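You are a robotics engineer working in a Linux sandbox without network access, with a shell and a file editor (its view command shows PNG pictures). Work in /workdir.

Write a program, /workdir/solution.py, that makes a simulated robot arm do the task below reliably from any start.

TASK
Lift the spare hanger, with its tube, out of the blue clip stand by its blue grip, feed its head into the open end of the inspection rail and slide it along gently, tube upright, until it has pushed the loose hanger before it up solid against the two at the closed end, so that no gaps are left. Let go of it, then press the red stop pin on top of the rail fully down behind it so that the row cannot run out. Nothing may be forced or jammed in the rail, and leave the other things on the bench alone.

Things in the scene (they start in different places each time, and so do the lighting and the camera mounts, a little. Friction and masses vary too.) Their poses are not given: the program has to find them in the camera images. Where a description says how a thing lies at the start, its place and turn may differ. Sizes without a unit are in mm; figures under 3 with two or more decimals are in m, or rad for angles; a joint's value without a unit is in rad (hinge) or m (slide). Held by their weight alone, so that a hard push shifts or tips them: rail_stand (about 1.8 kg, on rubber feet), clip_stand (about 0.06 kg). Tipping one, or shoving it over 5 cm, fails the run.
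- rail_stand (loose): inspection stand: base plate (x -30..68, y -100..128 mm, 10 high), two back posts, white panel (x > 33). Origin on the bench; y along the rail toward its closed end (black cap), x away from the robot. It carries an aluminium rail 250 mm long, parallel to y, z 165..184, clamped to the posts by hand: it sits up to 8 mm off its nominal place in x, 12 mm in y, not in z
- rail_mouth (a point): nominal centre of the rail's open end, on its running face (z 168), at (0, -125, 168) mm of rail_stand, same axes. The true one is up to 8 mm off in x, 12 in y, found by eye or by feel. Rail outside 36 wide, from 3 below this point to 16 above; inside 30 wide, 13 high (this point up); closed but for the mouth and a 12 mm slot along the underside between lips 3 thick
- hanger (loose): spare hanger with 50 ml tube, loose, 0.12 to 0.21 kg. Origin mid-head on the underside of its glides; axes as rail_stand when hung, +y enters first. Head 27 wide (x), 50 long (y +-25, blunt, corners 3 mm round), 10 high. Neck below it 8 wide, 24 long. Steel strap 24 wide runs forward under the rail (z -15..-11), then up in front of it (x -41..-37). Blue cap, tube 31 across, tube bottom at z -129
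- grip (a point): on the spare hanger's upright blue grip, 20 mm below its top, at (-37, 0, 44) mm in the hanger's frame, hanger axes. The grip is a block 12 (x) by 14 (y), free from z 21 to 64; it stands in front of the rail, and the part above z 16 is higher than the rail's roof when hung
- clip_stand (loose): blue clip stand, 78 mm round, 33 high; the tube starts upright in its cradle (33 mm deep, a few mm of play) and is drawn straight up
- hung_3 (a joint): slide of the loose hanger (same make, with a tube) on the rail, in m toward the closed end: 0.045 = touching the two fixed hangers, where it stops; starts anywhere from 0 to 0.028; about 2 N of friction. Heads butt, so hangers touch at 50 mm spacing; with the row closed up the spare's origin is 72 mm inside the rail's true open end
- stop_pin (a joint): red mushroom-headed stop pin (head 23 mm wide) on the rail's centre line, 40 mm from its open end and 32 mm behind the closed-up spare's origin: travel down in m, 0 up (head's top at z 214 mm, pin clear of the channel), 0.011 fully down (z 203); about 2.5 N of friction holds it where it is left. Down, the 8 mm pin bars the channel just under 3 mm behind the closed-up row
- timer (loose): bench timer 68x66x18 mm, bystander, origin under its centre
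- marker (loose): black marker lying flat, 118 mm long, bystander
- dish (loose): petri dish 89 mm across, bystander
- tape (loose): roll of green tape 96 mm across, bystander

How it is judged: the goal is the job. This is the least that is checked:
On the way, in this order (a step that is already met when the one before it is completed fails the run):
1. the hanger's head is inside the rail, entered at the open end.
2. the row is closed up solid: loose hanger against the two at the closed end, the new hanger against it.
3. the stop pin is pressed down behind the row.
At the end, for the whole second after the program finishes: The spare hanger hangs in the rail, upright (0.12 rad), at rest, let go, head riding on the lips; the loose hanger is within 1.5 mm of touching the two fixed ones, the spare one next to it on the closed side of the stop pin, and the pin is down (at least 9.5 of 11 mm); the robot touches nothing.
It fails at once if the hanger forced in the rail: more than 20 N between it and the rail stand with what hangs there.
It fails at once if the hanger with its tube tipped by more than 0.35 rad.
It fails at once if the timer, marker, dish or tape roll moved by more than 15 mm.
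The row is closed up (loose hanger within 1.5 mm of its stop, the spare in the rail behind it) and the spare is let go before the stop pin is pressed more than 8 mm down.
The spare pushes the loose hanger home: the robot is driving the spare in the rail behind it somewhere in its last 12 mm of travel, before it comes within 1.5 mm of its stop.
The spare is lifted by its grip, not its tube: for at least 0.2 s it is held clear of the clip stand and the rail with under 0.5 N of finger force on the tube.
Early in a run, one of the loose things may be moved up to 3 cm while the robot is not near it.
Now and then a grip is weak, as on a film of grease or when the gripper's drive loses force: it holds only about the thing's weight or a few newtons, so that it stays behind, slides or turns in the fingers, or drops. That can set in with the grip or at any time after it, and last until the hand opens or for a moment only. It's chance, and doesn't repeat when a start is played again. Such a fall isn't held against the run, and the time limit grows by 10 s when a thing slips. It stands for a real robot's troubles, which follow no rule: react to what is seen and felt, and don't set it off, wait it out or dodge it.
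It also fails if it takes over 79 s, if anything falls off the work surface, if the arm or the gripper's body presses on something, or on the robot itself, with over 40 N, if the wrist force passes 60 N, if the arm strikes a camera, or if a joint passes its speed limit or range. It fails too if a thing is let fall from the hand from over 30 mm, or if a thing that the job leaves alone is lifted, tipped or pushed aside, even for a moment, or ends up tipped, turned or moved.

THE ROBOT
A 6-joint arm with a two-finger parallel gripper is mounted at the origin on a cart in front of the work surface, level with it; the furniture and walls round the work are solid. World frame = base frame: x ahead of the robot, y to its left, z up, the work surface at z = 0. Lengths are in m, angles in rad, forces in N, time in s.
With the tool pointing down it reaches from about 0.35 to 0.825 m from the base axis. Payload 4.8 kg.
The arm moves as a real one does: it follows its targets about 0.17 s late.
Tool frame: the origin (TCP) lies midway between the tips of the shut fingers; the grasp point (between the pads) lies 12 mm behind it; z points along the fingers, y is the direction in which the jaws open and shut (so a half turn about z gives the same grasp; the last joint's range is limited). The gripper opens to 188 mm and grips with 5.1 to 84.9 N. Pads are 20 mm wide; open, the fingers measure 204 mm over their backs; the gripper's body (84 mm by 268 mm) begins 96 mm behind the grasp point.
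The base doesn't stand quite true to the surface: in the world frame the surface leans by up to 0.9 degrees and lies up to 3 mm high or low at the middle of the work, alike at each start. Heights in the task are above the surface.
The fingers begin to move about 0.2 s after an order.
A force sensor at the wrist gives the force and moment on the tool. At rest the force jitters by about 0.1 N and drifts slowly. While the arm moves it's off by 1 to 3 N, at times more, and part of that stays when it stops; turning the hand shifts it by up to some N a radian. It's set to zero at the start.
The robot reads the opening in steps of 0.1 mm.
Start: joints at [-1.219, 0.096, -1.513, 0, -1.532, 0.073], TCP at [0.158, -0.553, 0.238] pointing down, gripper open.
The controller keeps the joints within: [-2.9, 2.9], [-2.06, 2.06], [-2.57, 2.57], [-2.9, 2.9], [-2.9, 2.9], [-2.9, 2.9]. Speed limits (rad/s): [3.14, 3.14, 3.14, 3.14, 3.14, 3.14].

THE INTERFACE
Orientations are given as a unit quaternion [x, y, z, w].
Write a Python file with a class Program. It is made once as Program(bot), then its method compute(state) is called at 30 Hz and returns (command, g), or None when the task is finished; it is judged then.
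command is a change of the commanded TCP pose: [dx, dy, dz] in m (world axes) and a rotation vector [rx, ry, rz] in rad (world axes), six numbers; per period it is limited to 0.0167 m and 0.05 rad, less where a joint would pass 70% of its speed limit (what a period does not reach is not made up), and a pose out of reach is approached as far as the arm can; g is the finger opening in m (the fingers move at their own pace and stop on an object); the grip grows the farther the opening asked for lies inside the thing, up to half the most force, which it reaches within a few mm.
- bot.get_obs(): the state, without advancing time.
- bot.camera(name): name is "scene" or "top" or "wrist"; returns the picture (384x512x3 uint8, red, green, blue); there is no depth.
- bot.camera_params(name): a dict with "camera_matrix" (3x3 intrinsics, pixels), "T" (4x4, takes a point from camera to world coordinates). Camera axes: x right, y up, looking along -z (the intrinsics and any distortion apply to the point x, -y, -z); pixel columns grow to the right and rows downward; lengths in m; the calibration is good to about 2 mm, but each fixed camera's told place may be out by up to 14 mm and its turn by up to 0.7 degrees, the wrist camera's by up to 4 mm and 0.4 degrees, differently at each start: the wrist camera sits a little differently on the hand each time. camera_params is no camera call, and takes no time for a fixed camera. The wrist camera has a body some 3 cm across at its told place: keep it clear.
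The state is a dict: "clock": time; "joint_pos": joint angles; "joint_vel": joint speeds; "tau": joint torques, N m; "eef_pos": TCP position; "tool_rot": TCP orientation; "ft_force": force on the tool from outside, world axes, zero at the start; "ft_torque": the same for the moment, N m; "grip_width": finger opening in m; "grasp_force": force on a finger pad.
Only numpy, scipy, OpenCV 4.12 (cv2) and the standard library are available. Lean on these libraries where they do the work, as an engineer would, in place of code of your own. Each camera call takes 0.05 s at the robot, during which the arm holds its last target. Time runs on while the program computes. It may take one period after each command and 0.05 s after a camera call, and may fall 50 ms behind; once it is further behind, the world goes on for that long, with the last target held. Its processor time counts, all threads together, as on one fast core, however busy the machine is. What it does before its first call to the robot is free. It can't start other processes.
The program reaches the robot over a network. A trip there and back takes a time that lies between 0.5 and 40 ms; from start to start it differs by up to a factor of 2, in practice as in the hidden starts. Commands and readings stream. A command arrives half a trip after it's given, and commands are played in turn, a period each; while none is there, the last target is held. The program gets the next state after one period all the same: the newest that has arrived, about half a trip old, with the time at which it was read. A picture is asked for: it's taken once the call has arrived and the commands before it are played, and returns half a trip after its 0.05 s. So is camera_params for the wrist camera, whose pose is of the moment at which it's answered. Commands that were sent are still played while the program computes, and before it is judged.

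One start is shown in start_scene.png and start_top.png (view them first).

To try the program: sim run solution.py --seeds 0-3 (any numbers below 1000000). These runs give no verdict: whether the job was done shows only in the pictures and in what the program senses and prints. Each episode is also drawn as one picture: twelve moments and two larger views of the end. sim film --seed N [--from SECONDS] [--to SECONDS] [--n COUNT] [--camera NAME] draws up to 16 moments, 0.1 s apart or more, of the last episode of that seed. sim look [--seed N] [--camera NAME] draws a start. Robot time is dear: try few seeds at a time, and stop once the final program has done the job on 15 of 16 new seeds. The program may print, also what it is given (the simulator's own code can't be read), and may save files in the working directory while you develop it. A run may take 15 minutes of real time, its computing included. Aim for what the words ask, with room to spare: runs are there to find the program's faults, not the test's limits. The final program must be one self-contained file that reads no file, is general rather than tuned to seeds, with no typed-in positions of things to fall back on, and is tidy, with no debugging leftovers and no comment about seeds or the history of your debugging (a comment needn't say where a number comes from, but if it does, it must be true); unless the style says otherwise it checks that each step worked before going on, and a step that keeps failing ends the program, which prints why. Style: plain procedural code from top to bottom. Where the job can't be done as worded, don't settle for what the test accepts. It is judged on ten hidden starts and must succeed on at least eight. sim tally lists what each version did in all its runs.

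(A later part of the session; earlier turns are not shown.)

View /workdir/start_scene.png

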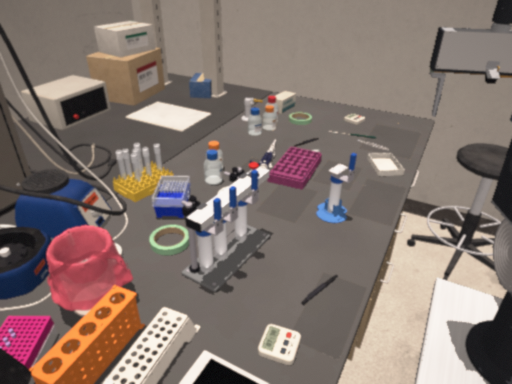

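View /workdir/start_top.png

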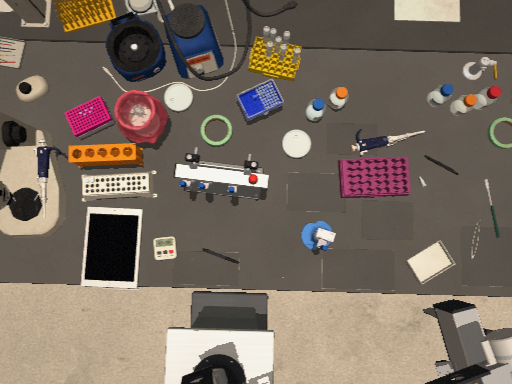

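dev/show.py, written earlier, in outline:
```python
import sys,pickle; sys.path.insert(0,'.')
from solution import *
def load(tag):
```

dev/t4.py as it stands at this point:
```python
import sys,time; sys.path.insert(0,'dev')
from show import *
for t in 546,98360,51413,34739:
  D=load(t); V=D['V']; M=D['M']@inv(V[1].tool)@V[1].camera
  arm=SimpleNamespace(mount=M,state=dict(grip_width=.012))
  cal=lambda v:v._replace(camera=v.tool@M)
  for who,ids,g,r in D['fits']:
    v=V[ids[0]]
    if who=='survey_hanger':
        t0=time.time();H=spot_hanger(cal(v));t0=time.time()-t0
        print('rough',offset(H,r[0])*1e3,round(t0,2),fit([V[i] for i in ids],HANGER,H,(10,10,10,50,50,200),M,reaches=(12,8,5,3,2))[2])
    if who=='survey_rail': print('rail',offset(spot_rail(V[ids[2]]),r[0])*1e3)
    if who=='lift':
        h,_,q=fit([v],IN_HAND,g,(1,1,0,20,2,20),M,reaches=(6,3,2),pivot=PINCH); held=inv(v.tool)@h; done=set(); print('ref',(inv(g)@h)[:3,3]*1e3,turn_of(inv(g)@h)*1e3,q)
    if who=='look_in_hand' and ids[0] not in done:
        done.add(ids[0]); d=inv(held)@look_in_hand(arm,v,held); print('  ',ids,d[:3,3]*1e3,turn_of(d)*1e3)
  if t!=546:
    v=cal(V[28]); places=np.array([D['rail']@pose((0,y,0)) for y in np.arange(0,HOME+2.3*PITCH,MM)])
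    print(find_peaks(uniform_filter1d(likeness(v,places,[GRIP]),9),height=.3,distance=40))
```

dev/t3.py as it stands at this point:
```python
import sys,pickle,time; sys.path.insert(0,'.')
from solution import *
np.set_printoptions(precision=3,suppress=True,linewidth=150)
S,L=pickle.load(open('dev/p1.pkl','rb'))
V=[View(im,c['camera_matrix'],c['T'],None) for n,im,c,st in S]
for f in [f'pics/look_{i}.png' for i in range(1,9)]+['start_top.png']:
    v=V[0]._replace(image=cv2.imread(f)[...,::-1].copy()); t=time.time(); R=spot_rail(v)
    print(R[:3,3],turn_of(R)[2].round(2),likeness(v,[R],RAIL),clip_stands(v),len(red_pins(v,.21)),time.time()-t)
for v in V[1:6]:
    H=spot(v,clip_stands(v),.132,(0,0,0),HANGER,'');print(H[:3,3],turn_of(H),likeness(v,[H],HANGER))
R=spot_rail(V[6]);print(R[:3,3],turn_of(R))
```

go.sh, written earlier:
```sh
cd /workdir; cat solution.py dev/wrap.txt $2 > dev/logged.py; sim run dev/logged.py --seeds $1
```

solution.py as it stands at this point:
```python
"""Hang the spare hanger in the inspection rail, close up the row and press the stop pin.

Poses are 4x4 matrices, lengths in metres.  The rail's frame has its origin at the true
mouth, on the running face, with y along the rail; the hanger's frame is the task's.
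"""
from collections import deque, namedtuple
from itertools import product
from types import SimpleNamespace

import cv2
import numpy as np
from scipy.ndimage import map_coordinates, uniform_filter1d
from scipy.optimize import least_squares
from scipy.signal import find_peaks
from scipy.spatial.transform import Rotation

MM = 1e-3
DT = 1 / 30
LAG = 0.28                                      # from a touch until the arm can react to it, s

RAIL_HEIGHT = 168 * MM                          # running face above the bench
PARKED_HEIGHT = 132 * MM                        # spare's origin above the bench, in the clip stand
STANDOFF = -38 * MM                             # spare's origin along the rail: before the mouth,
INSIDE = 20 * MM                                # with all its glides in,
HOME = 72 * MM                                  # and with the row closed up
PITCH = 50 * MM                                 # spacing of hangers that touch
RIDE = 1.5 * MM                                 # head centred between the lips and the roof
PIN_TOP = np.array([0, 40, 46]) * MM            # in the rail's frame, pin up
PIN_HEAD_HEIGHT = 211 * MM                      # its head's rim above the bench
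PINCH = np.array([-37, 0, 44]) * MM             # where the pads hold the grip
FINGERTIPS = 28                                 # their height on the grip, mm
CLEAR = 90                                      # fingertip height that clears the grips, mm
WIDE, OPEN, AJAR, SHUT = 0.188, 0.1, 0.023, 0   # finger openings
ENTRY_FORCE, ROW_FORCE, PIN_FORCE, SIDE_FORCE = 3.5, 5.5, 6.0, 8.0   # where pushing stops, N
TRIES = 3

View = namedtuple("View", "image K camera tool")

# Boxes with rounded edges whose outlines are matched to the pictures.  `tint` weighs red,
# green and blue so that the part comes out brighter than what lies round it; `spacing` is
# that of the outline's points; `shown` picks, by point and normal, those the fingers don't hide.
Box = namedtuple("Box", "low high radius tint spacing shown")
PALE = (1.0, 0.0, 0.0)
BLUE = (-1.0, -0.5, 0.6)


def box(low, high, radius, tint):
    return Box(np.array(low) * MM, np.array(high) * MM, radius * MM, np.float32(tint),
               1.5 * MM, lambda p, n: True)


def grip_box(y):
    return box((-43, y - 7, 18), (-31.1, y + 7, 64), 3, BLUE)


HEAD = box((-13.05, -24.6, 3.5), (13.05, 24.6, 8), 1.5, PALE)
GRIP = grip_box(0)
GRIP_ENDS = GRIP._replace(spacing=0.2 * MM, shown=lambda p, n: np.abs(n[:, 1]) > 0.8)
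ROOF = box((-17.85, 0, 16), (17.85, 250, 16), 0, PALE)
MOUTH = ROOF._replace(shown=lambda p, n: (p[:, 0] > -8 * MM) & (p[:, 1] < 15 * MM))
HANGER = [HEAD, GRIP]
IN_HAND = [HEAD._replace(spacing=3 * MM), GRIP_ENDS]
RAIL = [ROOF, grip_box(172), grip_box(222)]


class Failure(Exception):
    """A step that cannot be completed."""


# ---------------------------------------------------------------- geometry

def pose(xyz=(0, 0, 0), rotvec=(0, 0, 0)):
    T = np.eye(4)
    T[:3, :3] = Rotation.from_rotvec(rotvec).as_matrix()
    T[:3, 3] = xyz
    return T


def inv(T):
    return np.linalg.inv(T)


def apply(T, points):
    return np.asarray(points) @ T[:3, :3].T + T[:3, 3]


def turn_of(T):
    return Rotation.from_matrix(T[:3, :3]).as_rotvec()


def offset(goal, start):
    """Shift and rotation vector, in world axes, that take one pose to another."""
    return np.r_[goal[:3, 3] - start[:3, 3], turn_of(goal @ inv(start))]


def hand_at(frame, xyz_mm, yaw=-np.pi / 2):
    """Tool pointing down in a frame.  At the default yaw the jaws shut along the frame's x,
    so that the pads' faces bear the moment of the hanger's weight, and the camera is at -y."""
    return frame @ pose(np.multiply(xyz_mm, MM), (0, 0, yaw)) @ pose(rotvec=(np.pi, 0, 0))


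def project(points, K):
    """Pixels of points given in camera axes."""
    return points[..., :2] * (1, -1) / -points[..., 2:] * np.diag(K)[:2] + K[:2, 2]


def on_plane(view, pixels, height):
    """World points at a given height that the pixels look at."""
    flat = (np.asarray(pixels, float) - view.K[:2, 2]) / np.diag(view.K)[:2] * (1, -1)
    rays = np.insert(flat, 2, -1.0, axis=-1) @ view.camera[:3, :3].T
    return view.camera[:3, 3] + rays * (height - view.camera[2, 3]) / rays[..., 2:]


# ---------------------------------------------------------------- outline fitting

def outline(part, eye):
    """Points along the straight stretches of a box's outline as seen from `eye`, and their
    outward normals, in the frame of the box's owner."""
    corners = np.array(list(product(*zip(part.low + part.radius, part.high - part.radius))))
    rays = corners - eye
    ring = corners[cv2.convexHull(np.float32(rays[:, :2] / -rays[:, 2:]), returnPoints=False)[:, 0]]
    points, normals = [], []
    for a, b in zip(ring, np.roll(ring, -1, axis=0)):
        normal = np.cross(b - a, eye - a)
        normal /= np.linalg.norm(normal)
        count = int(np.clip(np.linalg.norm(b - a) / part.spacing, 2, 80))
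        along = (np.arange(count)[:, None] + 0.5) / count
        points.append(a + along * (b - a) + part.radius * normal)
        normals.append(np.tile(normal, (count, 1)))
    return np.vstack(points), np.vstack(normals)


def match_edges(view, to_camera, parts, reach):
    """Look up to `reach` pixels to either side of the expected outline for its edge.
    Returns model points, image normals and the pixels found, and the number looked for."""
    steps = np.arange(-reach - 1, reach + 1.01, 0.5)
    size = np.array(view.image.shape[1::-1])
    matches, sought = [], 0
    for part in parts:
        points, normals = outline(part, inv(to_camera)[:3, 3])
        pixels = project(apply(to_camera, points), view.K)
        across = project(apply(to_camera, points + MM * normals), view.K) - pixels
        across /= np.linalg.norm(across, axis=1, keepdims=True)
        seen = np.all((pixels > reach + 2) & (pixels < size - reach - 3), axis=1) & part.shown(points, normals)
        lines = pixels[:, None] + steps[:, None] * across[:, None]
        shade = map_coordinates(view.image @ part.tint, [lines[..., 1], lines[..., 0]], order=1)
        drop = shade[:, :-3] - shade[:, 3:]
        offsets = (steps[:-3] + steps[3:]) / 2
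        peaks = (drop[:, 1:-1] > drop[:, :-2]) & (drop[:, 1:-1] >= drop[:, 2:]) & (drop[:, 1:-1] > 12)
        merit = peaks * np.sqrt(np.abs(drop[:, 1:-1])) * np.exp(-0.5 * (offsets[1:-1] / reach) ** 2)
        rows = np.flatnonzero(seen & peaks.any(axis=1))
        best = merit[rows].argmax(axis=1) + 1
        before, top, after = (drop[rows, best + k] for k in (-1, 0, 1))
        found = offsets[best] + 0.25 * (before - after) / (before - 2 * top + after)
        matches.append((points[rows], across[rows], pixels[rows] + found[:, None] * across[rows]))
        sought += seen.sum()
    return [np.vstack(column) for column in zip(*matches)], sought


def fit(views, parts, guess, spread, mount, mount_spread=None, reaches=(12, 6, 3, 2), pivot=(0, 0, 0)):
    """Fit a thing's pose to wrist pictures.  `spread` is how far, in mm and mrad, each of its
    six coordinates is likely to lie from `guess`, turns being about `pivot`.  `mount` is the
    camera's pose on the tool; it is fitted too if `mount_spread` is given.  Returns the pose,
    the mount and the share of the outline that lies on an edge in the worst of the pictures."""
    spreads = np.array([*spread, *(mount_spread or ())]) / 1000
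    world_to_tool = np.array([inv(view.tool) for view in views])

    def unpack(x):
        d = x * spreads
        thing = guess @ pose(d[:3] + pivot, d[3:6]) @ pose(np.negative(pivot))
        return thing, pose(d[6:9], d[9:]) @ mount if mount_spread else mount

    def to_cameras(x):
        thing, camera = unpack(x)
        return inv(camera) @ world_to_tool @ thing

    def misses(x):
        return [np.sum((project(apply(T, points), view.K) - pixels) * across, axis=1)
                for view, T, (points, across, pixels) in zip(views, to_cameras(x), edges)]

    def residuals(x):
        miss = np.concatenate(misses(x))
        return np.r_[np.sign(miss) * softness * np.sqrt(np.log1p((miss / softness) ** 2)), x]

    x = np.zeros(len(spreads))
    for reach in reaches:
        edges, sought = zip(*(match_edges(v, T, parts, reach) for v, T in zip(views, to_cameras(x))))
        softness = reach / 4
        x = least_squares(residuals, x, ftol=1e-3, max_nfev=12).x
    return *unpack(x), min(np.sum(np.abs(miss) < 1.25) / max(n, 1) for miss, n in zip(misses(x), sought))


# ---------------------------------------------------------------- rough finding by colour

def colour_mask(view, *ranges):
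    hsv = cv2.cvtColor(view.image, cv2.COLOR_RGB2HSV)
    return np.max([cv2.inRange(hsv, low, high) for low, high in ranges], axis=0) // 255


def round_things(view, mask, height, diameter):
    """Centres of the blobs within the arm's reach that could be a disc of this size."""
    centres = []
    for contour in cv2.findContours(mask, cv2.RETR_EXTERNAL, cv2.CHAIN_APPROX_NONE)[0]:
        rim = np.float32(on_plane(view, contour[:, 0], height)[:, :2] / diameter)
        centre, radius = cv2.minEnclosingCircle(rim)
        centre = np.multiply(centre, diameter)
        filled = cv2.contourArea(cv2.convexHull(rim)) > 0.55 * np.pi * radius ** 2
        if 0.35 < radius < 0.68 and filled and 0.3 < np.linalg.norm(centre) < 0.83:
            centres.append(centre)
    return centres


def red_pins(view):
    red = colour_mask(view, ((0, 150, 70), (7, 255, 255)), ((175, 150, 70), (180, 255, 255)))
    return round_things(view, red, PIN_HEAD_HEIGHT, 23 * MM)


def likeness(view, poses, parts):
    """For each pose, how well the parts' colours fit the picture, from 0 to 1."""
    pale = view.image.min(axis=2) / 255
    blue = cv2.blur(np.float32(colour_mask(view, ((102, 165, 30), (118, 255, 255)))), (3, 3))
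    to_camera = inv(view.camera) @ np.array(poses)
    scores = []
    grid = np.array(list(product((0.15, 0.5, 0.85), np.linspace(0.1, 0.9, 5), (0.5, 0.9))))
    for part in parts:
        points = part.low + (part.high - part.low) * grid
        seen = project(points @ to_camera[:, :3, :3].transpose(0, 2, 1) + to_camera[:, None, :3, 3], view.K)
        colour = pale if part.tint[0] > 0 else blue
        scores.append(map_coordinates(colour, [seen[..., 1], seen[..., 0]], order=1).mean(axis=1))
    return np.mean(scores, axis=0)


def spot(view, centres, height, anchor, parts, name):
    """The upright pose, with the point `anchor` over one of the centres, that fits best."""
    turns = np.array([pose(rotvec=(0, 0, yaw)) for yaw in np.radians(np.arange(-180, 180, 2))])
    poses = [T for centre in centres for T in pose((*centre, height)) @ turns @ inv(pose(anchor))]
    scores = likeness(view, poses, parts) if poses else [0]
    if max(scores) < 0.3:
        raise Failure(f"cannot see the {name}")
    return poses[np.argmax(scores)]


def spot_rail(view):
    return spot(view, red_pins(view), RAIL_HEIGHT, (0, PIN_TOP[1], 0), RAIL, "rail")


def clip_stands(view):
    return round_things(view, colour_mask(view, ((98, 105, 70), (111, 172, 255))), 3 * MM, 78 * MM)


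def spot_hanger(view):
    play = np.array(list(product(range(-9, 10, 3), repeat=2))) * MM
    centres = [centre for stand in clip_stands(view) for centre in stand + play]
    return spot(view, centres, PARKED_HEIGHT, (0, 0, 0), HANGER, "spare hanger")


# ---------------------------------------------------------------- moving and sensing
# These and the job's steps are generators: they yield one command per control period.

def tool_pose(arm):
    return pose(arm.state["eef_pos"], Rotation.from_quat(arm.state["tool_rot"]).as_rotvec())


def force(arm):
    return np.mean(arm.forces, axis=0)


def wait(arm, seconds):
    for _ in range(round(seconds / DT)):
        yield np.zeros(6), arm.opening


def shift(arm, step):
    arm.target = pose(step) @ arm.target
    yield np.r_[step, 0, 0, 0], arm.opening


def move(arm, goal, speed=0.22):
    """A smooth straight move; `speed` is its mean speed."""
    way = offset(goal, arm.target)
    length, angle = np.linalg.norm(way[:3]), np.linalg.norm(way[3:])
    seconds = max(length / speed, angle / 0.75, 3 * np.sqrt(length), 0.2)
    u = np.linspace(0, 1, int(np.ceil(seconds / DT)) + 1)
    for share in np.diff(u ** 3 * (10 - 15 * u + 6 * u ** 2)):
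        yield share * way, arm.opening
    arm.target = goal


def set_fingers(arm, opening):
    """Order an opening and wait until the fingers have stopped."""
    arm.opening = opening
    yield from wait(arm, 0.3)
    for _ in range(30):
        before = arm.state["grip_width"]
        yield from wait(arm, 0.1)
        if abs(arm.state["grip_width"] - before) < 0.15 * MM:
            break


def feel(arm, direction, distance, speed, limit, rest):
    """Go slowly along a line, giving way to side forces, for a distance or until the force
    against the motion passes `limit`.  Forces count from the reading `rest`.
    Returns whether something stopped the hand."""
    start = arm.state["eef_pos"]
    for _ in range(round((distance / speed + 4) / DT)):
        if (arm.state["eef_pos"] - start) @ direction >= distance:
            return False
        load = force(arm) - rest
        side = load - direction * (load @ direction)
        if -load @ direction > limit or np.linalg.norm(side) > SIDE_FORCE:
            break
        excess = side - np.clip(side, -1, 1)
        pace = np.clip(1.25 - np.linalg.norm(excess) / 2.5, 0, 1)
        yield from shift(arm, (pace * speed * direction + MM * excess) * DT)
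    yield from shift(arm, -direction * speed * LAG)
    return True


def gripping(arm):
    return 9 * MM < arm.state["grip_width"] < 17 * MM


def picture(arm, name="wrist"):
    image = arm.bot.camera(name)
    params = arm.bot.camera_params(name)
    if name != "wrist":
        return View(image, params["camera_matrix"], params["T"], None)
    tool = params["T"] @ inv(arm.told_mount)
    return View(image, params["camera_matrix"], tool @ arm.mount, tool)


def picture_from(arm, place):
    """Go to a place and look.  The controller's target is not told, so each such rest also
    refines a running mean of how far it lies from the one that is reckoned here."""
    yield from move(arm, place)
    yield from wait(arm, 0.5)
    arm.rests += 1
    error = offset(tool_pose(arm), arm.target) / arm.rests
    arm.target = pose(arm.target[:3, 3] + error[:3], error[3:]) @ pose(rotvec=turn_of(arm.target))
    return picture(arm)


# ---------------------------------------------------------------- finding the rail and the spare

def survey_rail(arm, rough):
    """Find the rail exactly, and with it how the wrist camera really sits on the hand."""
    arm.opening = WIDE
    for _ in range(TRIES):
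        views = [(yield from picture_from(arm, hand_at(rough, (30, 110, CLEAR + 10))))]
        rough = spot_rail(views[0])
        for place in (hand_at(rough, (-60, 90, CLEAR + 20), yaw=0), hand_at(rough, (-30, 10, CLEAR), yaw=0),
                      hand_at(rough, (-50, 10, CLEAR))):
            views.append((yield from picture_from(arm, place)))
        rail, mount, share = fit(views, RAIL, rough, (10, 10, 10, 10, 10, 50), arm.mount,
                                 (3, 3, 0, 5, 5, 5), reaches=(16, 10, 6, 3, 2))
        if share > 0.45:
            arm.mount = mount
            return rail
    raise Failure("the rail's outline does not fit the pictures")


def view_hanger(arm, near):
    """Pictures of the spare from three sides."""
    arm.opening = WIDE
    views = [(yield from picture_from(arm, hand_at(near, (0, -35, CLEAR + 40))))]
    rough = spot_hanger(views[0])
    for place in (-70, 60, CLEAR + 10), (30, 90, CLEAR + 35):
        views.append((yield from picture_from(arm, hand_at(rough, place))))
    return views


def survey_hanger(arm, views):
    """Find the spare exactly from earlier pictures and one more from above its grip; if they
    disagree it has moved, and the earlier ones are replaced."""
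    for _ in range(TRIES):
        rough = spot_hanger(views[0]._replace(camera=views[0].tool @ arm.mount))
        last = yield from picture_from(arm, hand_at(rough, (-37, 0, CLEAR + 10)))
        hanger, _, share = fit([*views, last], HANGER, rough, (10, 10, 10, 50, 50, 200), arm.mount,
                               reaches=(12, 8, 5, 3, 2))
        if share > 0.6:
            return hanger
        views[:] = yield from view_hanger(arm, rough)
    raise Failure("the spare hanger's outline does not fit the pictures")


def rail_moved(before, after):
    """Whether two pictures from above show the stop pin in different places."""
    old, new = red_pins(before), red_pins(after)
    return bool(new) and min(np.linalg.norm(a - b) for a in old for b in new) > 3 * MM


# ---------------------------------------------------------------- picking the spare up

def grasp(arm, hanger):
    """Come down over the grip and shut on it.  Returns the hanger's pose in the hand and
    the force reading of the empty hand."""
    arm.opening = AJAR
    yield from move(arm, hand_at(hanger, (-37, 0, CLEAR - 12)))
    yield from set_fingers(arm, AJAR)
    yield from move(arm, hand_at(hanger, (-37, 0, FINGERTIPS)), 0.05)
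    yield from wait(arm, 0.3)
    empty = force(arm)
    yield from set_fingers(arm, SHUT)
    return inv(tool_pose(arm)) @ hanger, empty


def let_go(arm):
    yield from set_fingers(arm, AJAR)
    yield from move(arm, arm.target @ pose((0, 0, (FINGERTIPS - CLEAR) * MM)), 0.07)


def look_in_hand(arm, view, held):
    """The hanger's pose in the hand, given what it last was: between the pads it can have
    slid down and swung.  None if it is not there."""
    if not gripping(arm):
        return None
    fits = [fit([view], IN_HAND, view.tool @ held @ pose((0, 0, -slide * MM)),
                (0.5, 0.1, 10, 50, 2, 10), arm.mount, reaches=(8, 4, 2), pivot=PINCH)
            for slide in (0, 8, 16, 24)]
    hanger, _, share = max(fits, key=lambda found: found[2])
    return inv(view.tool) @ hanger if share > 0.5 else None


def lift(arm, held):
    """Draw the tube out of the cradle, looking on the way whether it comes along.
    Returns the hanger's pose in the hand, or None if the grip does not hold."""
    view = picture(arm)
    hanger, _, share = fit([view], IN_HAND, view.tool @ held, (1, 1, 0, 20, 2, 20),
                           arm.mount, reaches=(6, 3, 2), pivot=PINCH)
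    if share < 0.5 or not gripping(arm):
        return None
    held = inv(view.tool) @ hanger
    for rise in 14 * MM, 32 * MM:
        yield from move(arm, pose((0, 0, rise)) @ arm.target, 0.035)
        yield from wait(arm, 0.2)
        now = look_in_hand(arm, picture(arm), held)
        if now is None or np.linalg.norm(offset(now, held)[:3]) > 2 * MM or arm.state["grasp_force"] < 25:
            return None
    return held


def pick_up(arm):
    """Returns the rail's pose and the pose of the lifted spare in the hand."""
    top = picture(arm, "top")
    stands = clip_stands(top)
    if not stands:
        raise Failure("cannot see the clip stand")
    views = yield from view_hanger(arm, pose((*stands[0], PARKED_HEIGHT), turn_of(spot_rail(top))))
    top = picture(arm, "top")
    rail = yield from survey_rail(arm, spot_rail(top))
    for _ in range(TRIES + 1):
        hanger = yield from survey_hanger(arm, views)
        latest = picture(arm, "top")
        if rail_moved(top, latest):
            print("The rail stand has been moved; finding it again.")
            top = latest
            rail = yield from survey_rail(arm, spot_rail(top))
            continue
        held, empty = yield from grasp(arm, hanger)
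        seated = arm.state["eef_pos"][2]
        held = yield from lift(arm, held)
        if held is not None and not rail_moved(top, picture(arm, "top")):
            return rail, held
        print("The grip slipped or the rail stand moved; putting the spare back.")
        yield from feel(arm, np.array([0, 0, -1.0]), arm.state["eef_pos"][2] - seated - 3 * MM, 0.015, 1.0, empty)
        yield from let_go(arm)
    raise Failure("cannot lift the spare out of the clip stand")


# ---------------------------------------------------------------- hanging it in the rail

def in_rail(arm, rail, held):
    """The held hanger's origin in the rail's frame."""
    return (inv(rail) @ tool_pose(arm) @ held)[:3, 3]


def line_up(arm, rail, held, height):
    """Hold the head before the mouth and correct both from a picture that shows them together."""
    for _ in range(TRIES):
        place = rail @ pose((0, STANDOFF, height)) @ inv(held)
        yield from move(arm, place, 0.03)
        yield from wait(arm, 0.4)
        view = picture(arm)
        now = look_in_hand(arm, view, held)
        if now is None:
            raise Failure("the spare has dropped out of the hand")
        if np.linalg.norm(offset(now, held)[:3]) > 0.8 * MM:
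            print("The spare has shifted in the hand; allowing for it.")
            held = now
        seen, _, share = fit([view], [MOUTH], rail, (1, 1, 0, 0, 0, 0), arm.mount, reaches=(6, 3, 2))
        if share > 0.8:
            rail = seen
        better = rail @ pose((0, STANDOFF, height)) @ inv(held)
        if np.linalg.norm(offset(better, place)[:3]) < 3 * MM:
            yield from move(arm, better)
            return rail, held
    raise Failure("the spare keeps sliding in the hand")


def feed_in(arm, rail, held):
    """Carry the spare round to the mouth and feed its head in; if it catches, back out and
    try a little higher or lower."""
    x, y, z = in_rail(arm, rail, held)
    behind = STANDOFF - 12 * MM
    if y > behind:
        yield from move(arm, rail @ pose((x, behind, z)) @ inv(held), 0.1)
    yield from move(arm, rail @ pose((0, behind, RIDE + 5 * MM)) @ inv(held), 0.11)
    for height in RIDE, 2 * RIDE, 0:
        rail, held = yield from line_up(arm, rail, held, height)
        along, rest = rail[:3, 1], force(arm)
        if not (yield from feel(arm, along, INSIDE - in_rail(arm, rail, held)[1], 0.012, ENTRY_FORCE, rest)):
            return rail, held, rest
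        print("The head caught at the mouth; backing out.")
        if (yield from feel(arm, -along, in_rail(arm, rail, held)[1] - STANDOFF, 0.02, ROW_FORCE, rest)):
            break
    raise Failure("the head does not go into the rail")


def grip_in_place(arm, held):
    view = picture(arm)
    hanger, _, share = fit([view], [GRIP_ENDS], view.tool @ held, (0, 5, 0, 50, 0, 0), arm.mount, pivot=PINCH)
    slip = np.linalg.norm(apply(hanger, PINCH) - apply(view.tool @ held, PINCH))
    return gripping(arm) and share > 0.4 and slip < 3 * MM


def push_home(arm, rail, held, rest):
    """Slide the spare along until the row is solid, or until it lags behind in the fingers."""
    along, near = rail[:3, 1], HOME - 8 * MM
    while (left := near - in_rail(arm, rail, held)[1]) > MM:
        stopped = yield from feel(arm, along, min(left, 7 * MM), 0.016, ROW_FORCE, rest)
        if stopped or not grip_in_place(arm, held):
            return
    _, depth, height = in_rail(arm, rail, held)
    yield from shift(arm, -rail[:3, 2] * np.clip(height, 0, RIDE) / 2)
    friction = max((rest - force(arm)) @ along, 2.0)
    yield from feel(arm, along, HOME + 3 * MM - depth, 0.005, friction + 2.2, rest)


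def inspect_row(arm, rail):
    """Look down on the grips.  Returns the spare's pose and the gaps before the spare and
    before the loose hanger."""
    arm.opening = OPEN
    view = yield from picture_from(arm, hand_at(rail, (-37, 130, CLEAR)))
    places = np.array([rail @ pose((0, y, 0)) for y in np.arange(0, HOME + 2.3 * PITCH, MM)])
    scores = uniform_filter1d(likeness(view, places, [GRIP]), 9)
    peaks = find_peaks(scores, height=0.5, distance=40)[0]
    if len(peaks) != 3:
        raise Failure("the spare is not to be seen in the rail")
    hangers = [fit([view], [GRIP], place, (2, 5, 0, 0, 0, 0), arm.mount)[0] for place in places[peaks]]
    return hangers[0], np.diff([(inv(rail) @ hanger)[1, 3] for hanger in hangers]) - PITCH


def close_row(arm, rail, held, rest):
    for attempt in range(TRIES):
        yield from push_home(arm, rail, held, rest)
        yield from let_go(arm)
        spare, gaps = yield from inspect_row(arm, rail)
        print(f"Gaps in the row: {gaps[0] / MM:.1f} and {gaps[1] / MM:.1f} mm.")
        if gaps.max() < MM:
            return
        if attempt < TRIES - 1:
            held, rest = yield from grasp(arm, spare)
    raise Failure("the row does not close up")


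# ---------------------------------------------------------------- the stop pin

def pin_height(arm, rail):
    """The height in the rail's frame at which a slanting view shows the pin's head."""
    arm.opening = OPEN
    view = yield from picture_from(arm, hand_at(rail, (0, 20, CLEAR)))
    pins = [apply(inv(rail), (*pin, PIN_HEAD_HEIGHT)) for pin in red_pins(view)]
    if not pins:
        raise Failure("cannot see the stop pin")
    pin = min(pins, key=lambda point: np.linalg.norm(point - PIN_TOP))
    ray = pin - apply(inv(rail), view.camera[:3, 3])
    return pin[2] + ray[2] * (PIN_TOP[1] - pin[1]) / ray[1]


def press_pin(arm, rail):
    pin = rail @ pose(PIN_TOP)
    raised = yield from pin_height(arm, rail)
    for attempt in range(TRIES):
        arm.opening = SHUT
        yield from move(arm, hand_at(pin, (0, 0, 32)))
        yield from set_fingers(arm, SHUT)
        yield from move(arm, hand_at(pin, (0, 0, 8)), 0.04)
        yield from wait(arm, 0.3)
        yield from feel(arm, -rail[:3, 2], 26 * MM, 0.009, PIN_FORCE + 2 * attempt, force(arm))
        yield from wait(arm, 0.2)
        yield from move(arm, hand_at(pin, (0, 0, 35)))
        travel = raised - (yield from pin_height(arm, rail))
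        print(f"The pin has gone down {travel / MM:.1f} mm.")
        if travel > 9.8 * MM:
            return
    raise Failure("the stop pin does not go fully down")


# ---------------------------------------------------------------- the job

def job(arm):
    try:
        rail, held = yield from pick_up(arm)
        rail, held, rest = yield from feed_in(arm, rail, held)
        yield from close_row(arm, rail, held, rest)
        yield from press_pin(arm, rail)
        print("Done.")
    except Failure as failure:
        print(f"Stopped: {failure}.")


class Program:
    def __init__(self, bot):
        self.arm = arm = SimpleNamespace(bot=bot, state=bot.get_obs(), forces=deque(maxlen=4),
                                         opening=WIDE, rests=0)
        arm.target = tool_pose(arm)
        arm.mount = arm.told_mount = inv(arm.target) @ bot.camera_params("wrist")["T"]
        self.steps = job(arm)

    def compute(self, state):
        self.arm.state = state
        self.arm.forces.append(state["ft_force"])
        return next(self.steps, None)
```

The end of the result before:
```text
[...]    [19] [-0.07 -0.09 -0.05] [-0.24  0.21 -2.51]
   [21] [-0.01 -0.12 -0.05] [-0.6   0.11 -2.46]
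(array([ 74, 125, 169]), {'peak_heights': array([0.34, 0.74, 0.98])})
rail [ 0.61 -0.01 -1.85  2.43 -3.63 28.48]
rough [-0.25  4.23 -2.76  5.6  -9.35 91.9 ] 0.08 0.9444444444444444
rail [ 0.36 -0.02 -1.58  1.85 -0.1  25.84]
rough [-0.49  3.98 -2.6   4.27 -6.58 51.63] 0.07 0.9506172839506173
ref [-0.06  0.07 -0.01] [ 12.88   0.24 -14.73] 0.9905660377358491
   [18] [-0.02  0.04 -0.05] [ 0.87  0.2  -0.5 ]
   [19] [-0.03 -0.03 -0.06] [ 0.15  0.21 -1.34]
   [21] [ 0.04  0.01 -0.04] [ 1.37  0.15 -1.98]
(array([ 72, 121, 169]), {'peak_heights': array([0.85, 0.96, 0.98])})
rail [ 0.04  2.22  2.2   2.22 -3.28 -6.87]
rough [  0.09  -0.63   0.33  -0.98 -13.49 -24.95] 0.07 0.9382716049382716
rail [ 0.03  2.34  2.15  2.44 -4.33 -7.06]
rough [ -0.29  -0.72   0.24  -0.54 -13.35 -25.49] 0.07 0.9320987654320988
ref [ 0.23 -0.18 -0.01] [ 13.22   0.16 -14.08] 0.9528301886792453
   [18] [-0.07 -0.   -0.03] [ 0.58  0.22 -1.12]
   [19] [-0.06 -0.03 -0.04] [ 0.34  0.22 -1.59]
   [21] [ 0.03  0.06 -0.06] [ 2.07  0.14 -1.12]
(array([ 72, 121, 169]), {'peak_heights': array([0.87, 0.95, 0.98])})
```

```bash
cd /workdir; python3 - <<'E'
import sys; sys.path.insert(0,'dev')
from show import *
for t in 546,98360,51413,34739:
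  D=load(t); V=D['V']; M=D['M']@inv(V[1].tool)@V[1].camera
  H=[f[3][0] for f in D['fits'] if f[0]=='survey_hanger'][0]
  def at(v,T,p):
    u=project(apply(inv(v.tool@M)@T,np.array(p)*MM),v.K).round().astype(int); return cv2.cvtColor(v.image,cv2.COLOR_RGB2HSV)[u[1],u[0]].tolist()
  print(t,'grip',[at(V[i],H,(-37,0,64)) for i in (5,6,7)],at(V[1],D['rail'],(-37,172,64)),at(V[28],D['rail'],(-37,72,64)) if t!=546 else '','stand',[at(V[5],H,p) for p in ((0,-30,-129),(28,-10,-129),(-22,-22,-129))])
E
sed -i 's/box((-43, y - 7, 18), (-31.1, y + 7, 64), 3, BLUE)/box((-43, y - 6.85, 18.2), (-31.1, y + 6.85, 63.8), 3, BLUE)/; s/HEAD._replace(spacing=3 \* MM)/HEAD._replace(spacing=2 * MM)/' solution.py; python3 dev/t4.py | grep -v '^r[ao]'
```

```text
546 grip [[108, 200, 213], [109, 197, 194], [108, 212, 106]] [108, 212, 90]  stand [[106, 152, 126], [105, 155, 221], [106, 150, 121]]
98360 grip [[109, 164, 131], [109, 173, 203], [108, 187, 219]] [108, 187, 196] [109, 166, 215] stand [[104, 130, 233], [105, 128, 227], [106, 129, 224]]
51413 grip [[109, 202, 139], [109, 197, 215], [109, 203, 142]] [109, 204, 185] [109, 193, 206] stand [[106, 159, 181], [105, 156, 232], [106, 152, 181]]
34739 grip [[108, 162, 233], [109, 198, 112], [109, 175, 226]] [109, 168, 200] [109, 194, 104] stand [[106, 151, 133], [106, 150, 131], [105, 149, 232]]
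ref [-0.05 -0.23  0.  ] [ -0.02  -0.08 -10.75] 0.9615384615384616
   [18] [-0.05 -0.03  0.03] [ 0.16 -0.04 -0.75]
ref [-0.02 -0.1   0.01] [-2.21 -0.19 -6.87] 0.9538461538461539
   [24] [-0.06 -0.05  0.06] [-0.37 -0.13 -0.35]
ref [-0.08 -0.14  0.01] [-2.36 -0.18 -6.87] 0.9538461538461539
   [30] [-0.04 -0.05  0.07] [ 0.05 -0.12 -0.85]
ref [-0.03 -0.02  0.  ] [ 1.55 -0.08 -9.8 ] 0.9846153846153847
   [18] [-0.08 -0.07  0.09] [ 0.24 -0.04 -1.64]
   [19] [-0.12 -0.1  -0.01] [-1.28  0.14 -1.12]
   [21] [-0.06 -0.1   0.02] [-0.85 -0.   -1.36]
(array([ 74, 125, 170]), {'peak_heights': array([0.34, 0.74, 0.98])})
ref [-0.06 -0.13 -0.01] [ 1.68  0.16 -8.52] 0.9769230769230769
   [18] [-0.02  0.02 -0.04] [ 0.29  0.15 -0.36]
   [19] [-0.03 -0.01 -0.04] [-0.22  0.15 -0.22]
   [21] [ 0.02 -0.03 -0.04] [ 0.61  0.13 -2.06]
(array([ 72, 121, 169]), {'peak_heights': array([0.86, 0.96, 0.99])})
ref [ 0.21 -0.3  -0.  ] [ 1.96  0.07 -6.04] 0.9615384615384616
   [18] [-0.07  0.   -0.01] [ 0.32  0.14 -0.51]
   [19] [-0.07 -0.   -0.04] [ 0.01  0.15 -0.38]
   [21] [ 0.07  0.   -0.05] [ 1.34  0.07 -1.91]
(array([ 72, 120, 169]), {'peak_heights': array([0.88, 0.95, 0.98])})
```

```bash
cd /workdir; python3 - <<'E'
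s=open('solution.py').read()
def rep(a,b):
    global s
    assert a in s,a
    s=s.replace(a,b)
rep('''    blue = cv2.blur(np.float32(colour_mask(view, ((102, 165, 30), (118, 255, 255)))), (3, 3))
''','''    depth_of_colour = np.clip(cv2.cvtColor(view.image, cv2.COLOR_RGB2HSV)[..., 1] / 60 - 1.9, 0, 1)
    blue = cv2.blur(depth_of_colour * colour_mask(view, ((102, 0, 30), (118, 255, 255))), (3, 3))
''')
rep("((0, 150, 70), (7, 255, 255)), ((175, 150, 70)","((0, 135, 70), (7, 255, 255)), ((174, 135, 70)")
rep("((98, 105, 70), (111, 172, 255))","((98, 95, 70), (111, 180, 255))")
rep("height=0.5","height=0.4")
rep('''    old, new = red_pins(before), red_pins(after)
    return bool(new) and min(np.linalg.norm(a - b) for a in old for b in new) > 3 * MM''','''    old = apply(spot_rail(before), PIN_TOP)[:2]
    return 3 * MM < min((np.linalg.norm(new - old) for new in red_pins(after)), default=0) < 60 * MM''')
open('solution.py','w').write(s)
E
python3 dev/t3.py 2>&1 | head -9; python3 dev/t4.py | grep '^[r(][oa]'; bash dev/go.sh 10-12
```

```text
Traceback (most recent call last):
  File "/workdir/dev/t3.py", line 8, in <module>
    print(R[:3,3],turn_of(R)[2].round(2),likeness(v,[R],RAIL),clip_stands(v),len(red_pins(v,.21)),time.time()-t)
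                                                                                 ~~~~~~~~^^^^^^^
TypeError: red_pins() takes 1 positional argument but 2 were given
rail [ 0.58  1.57  0.33 -0.75 -4.06 -4.59]
rough [  0.77  -0.94  -1.02  -0.7   -9.37 -18.79] 0.09 0.9135802469135802
rail [ 0.55  1.73  0.1   1.04 -3.32 -4.2 ]
rough [ 0.71 -0.59 -1.15  0.43 -8.6  51.16] 0.07 0.9074074074074074
rough [  1.03  -2.93  -0.65  -0.26  -8.5  -50.74] 0.08 0.8888888888888888
rough [  0.58  -3.53  -0.69  -0.58  -8.36 -83.8 ] 0.08 0.8950617283950617
rail [ 4.32  2.03 -0.06  3.96 -1.8  21.24]
rough [ -1.41  -3.38  -0.55   5.19  -9.61 -97.19] 0.07 0.9382716049382716
rail [ 4.31  1.87  0.13  3.54  0.19 18.76]
rough [-0.82  1.13 -0.58  3.32 -7.79  2.82] 0.07 0.9506172839506173
(array([ 73, 124, 170]), {'peak_heights': array([0.64, 0.83, 0.99])})
rail [ 0.75  0.06 -1.85  2.43 -3.63 28.48]
rough [ 0.49  1.99 -2.76  5.44 -9.44 56.99] 0.09 0.9506172839506173
rail [ 0.36 -0.02 -1.58  1.85 -0.1  25.84]
rough [  1.58   3.02  -2.6    4.5   -6.43 121.44] 0.09 0.9506172839506173
(array([ 72, 121, 170]), {'peak_heights': array([0.87, 0.96, 0.99])})
rail [ 0.04  2.22  2.2   2.22 -3.28 -6.87]
rough [ -0.03  -0.61   0.33  -0.98 -13.49 -24.95] 0.09 0.9444444444444444
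rail [ 0.03  2.34  2.15  2.44 -4.33 -7.06]
rough [ -0.48  -0.41   0.24  -0.54 -13.35 -25.49] 0.07 0.9382716049382716
(array([ 72, 120, 169]), {'peak_heights': array([0.89, 0.96, 0.98])})
seed 10: stopped at 6.15 s: the program stopped with an error, or used up its computing time (6.15 s, 0.09 s of it while the program computed)
  peaks (forces smoothed over 0.04 s; joint_speed as a share of its limit): {'wrist_N': 2.4, 'joint_speed': 0.35}
  printed:
    Traceback (most recent call last):
      File "/workdir/dev/logged.py", line 653, in compute
        R = [f[3][0] for f in _D['fits'] if f[0] == 'survey_rail'][-1][:3, :3]
            ~~~~~~~~~~~~~~~~~~~~~~~~~~~~~~~~~~~~~~~~~~~~~~~~~~~~~~^^^^
    IndexError: list index out of range
    Stopped: cannot see the rail.
    saved 41159 5.9083
seed 11: ran (47.07 s, 0.61 s of it while the program computed)
  peaks (forces smoothed over 0.04 s; joint_speed as a share of its limit): {'wrist_N': 11.96, 'joint_speed': 0.44}
  printed:
    14.7 survey_rail [5, 6, 7, 8] d [ 1.52 -2.77 -1.93] [-3.67  2.77  8.5 ] q 0.84 [ 517.51 -166.91  166.07] [  -2.91    3.57 -235.84] [  81.43   -9.63 -203.63] [2083.51 2102.3   263.58]
    16.7 survey_hanger [1, 2, 3, 9] d [-1.76  1.49 -1.74] [ -5.5    8.49 -82.56] q 0.96 [ 483.05 -313.4   130.26] [  -2.88    9.7  -326.89]
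    Gaps in the row: -0.2 and 0.3 mm.
    The pin has gone down 11.3 mm.
    Done.
    saved 71665 45.5667
       grasp         16.7-20.0 [-0.6 -0.9 -0.3] [0.5 0.3 1.2] grip 0
       lift          20.0-22.0 [-0.6 -0.5 -2.1] [0.4 0.2 0.1] grip 42
       feed_in/move  22.1-23.3 [-0.8 -1.8 -2. ] [ 0.7  0.9 -0.2] grip 42
       feed_in/feel  24.5-29.5 [-0.8 -0.9 -1.9] [ 0.2  0.3 -0.9] grip 42
       push_home     29.6-34.8 [-1.4 -5.  -1.9] [ 0.5  0.  -0.7] grip 42
       let_go        34.8-36.3 [-1.6 -6.5 -1.4] [0.2 3.2 0.9] grip 0
       press_pin     37.5-45.5 [-2.9 -2.2 -1. ] [ 0.8  0.9 11.9] grip 0
seed 12: ran (48.36 s, 0.55 s of it while the program computed)
  peaks (forces smoothed over 0.04 s; joint_speed as a share of its limit): {'wrist_N': 10.8, 'joint_speed': 0.45}
  printed:
    14.8 survey_rail [5, 6, 7, 8] d [-2.02  1.13  1.36] [ -0.94   3.25 -20.01] q 0.80 [ 582.34 -129.42  169.36] [  -0.45    3.35 -159.63] [  77.2    -8.62 -203.52] [2082.55 2097.3   257.7 ]
    17.0 survey_hanger [1, 2, 3, 9] d [-0.45  3.2   2.52] [-5.9   3.78 70.48] q 0.98 [ 417.67 -282.7   134.52] [  -4.63    5.25 -243.67]
    Gaps in the row: -0.4 and 0.2 mm.
    The pin has gone down 11.6 mm.
    Done.
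    saved 12562 46.9417
       grasp         17.0-20.3 [-1.2 -0.7 -0.5] [0.1 0.7 1.1] grip 0
       lift          20.4-22.4 [-1.2 -0.5 -2.4] [ 0.   0.8 -0.5] grip 42
       feed_in/move  22.4-24.3 [-1.6 -0.8 -2.5] [ 0.1  1.2 -0.7] grip 42
       feed_in/feel  25.6-30.6 [-0.9 -0.3 -2.3] [-0.   0.4 -1.3] grip 42
       push_home     30.6-35.7 [-1.4 -5.4 -2.3] [ 0.4  0.6 -1.1] grip 42
       let_go        35.8-37.2 [-1.8 -6.6 -1.6] [0.1 2.4 1.1] grip 0
       press_pin     38.5-46.9 [-2.8 -2.  -1.2] [ 0.4  1.5 10.5] grip 0
seed 10 drawn, picture: /workdir/pics/film_15_10.png
seed 11 drawn, picture: /workdir/pics/film_15_11.png
seed 12 drawn, picture: /workdir/pics/film_15_12.png
3 run
```

```bash
cd /workdir; sed -i 's/red_pins(v,.21)/red_pins(v)/' dev/t3.py; python3 dev/t3.py 2>/dev/null | head -9; python3 dev/show.py 41159 pics
```

View /workdir/m.png

```text
[ 0.56  -0.194  0.168] -0.28 [0.732] [array([ 0.486, -0.258])] 1 0.04030561447143555
[ 0.604 -0.062  0.168] 0.21 [0.663] [array([ 0.426, -0.228])] 1 0.031152725219726562
[ 0.621 -0.128  0.168] -0.21 [0.755] [array([ 0.429, -0.323])] 1 0.03479290008544922
[ 0.54  -0.145  0.168] 0.03 [0.693] [array([ 0.387, -0.275])] 1 0.04476571083068848
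[ 0.566 -0.147  0.168] -0.07 [0.747] [array([ 0.424, -0.243])] 1 0.04465913772583008
[ 0.605 -0.132  0.168] -0.14 [0.777] [array([ 0.453, -0.354])] 1 0.02875995635986328
[ 0.596 -0.087  0.168] -0.14 [0.604] [array([ 0.486, -0.261])] 1 0.027053356170654297
[ 0.577 -0.141  0.168] -0.14 [0.699] [array([ 0.476, -0.24 ])] 1 0.029941320419311523
[ 0.579 -0.135  0.168] -0.14 [0.781] [array([ 0.427, -0.29 ])] 1 0.03151726722717285
Traceback (most recent call last):
  File "/workdir/dev/show.py", line 10, in <module>
    D=load(sys.argv[1])
  File "/workdir/dev/show.py", line 6, in load
    D['rail'],D['M']=[f[3][:2] for f in D['fits'] if f[0]=='survey_rail'][-1]
                     ~~~~~~~~~~~~~~~~~~~~~~~~~~~~~~~~~~~~~~~~~~~~~~~~~~~~^^^^
IndexError: list index out of range
```

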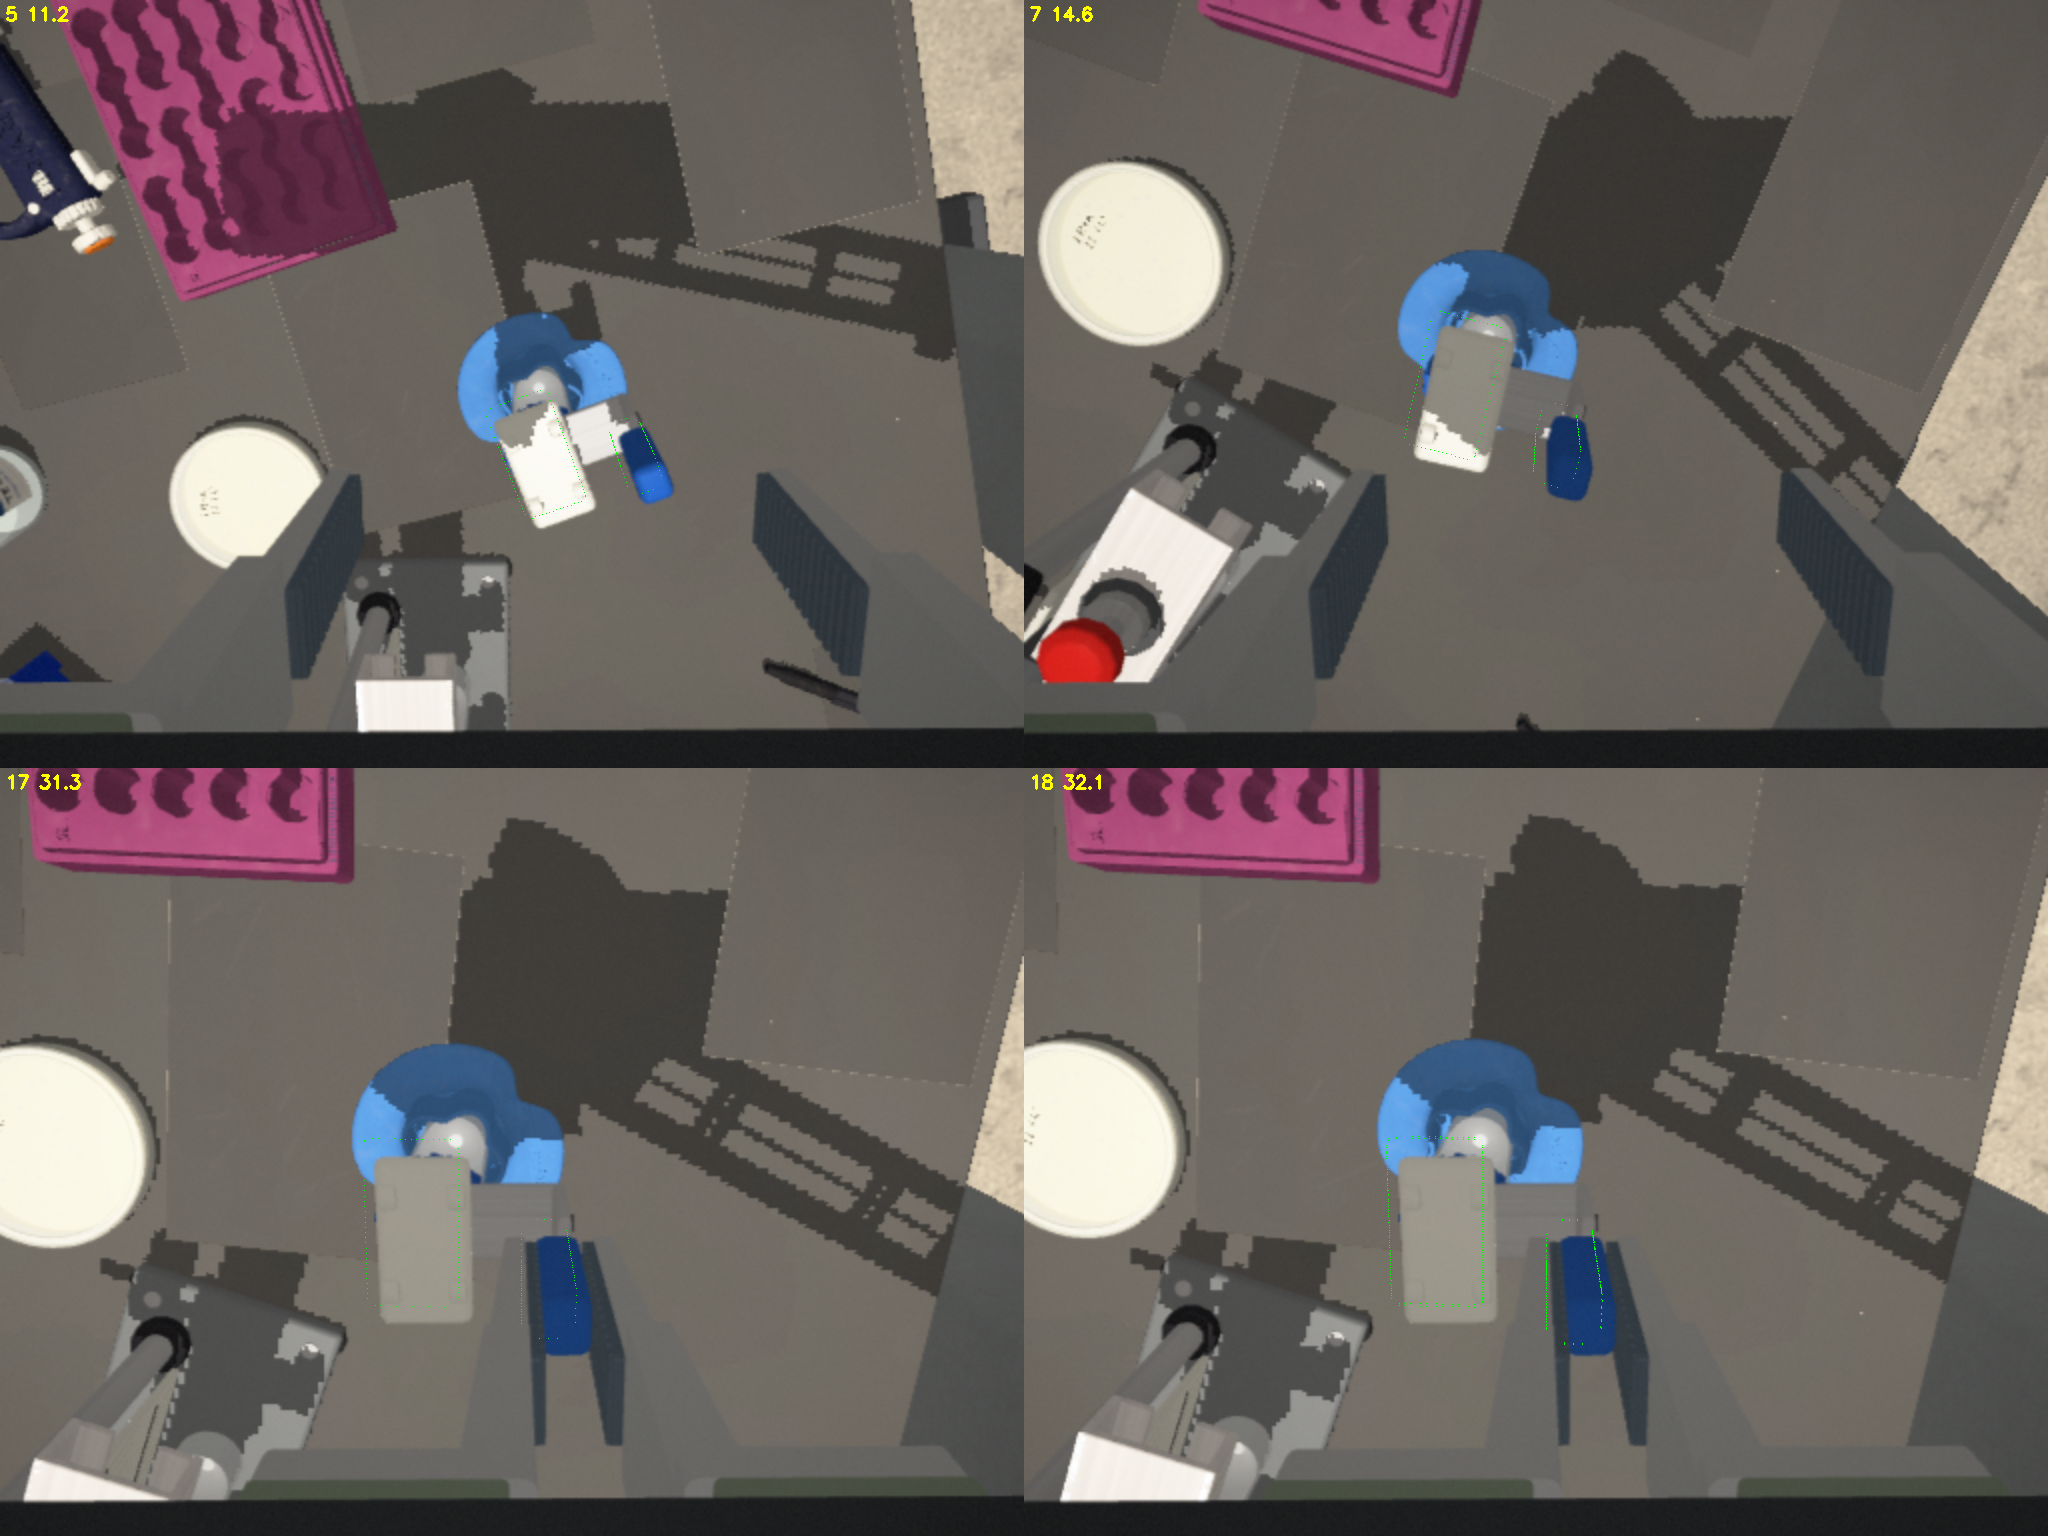

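```bash
cd /workdir; python3 -c "
import pickle,cv2,numpy as np
D=pickle.load(open('dev/run_41159.pkl','rb'))
cv2.imwrite('m.png',np.hstack([D['views'][i][2][0][...,::-1] for i in (0,3,4)]))"
```

View /workdir/m.png

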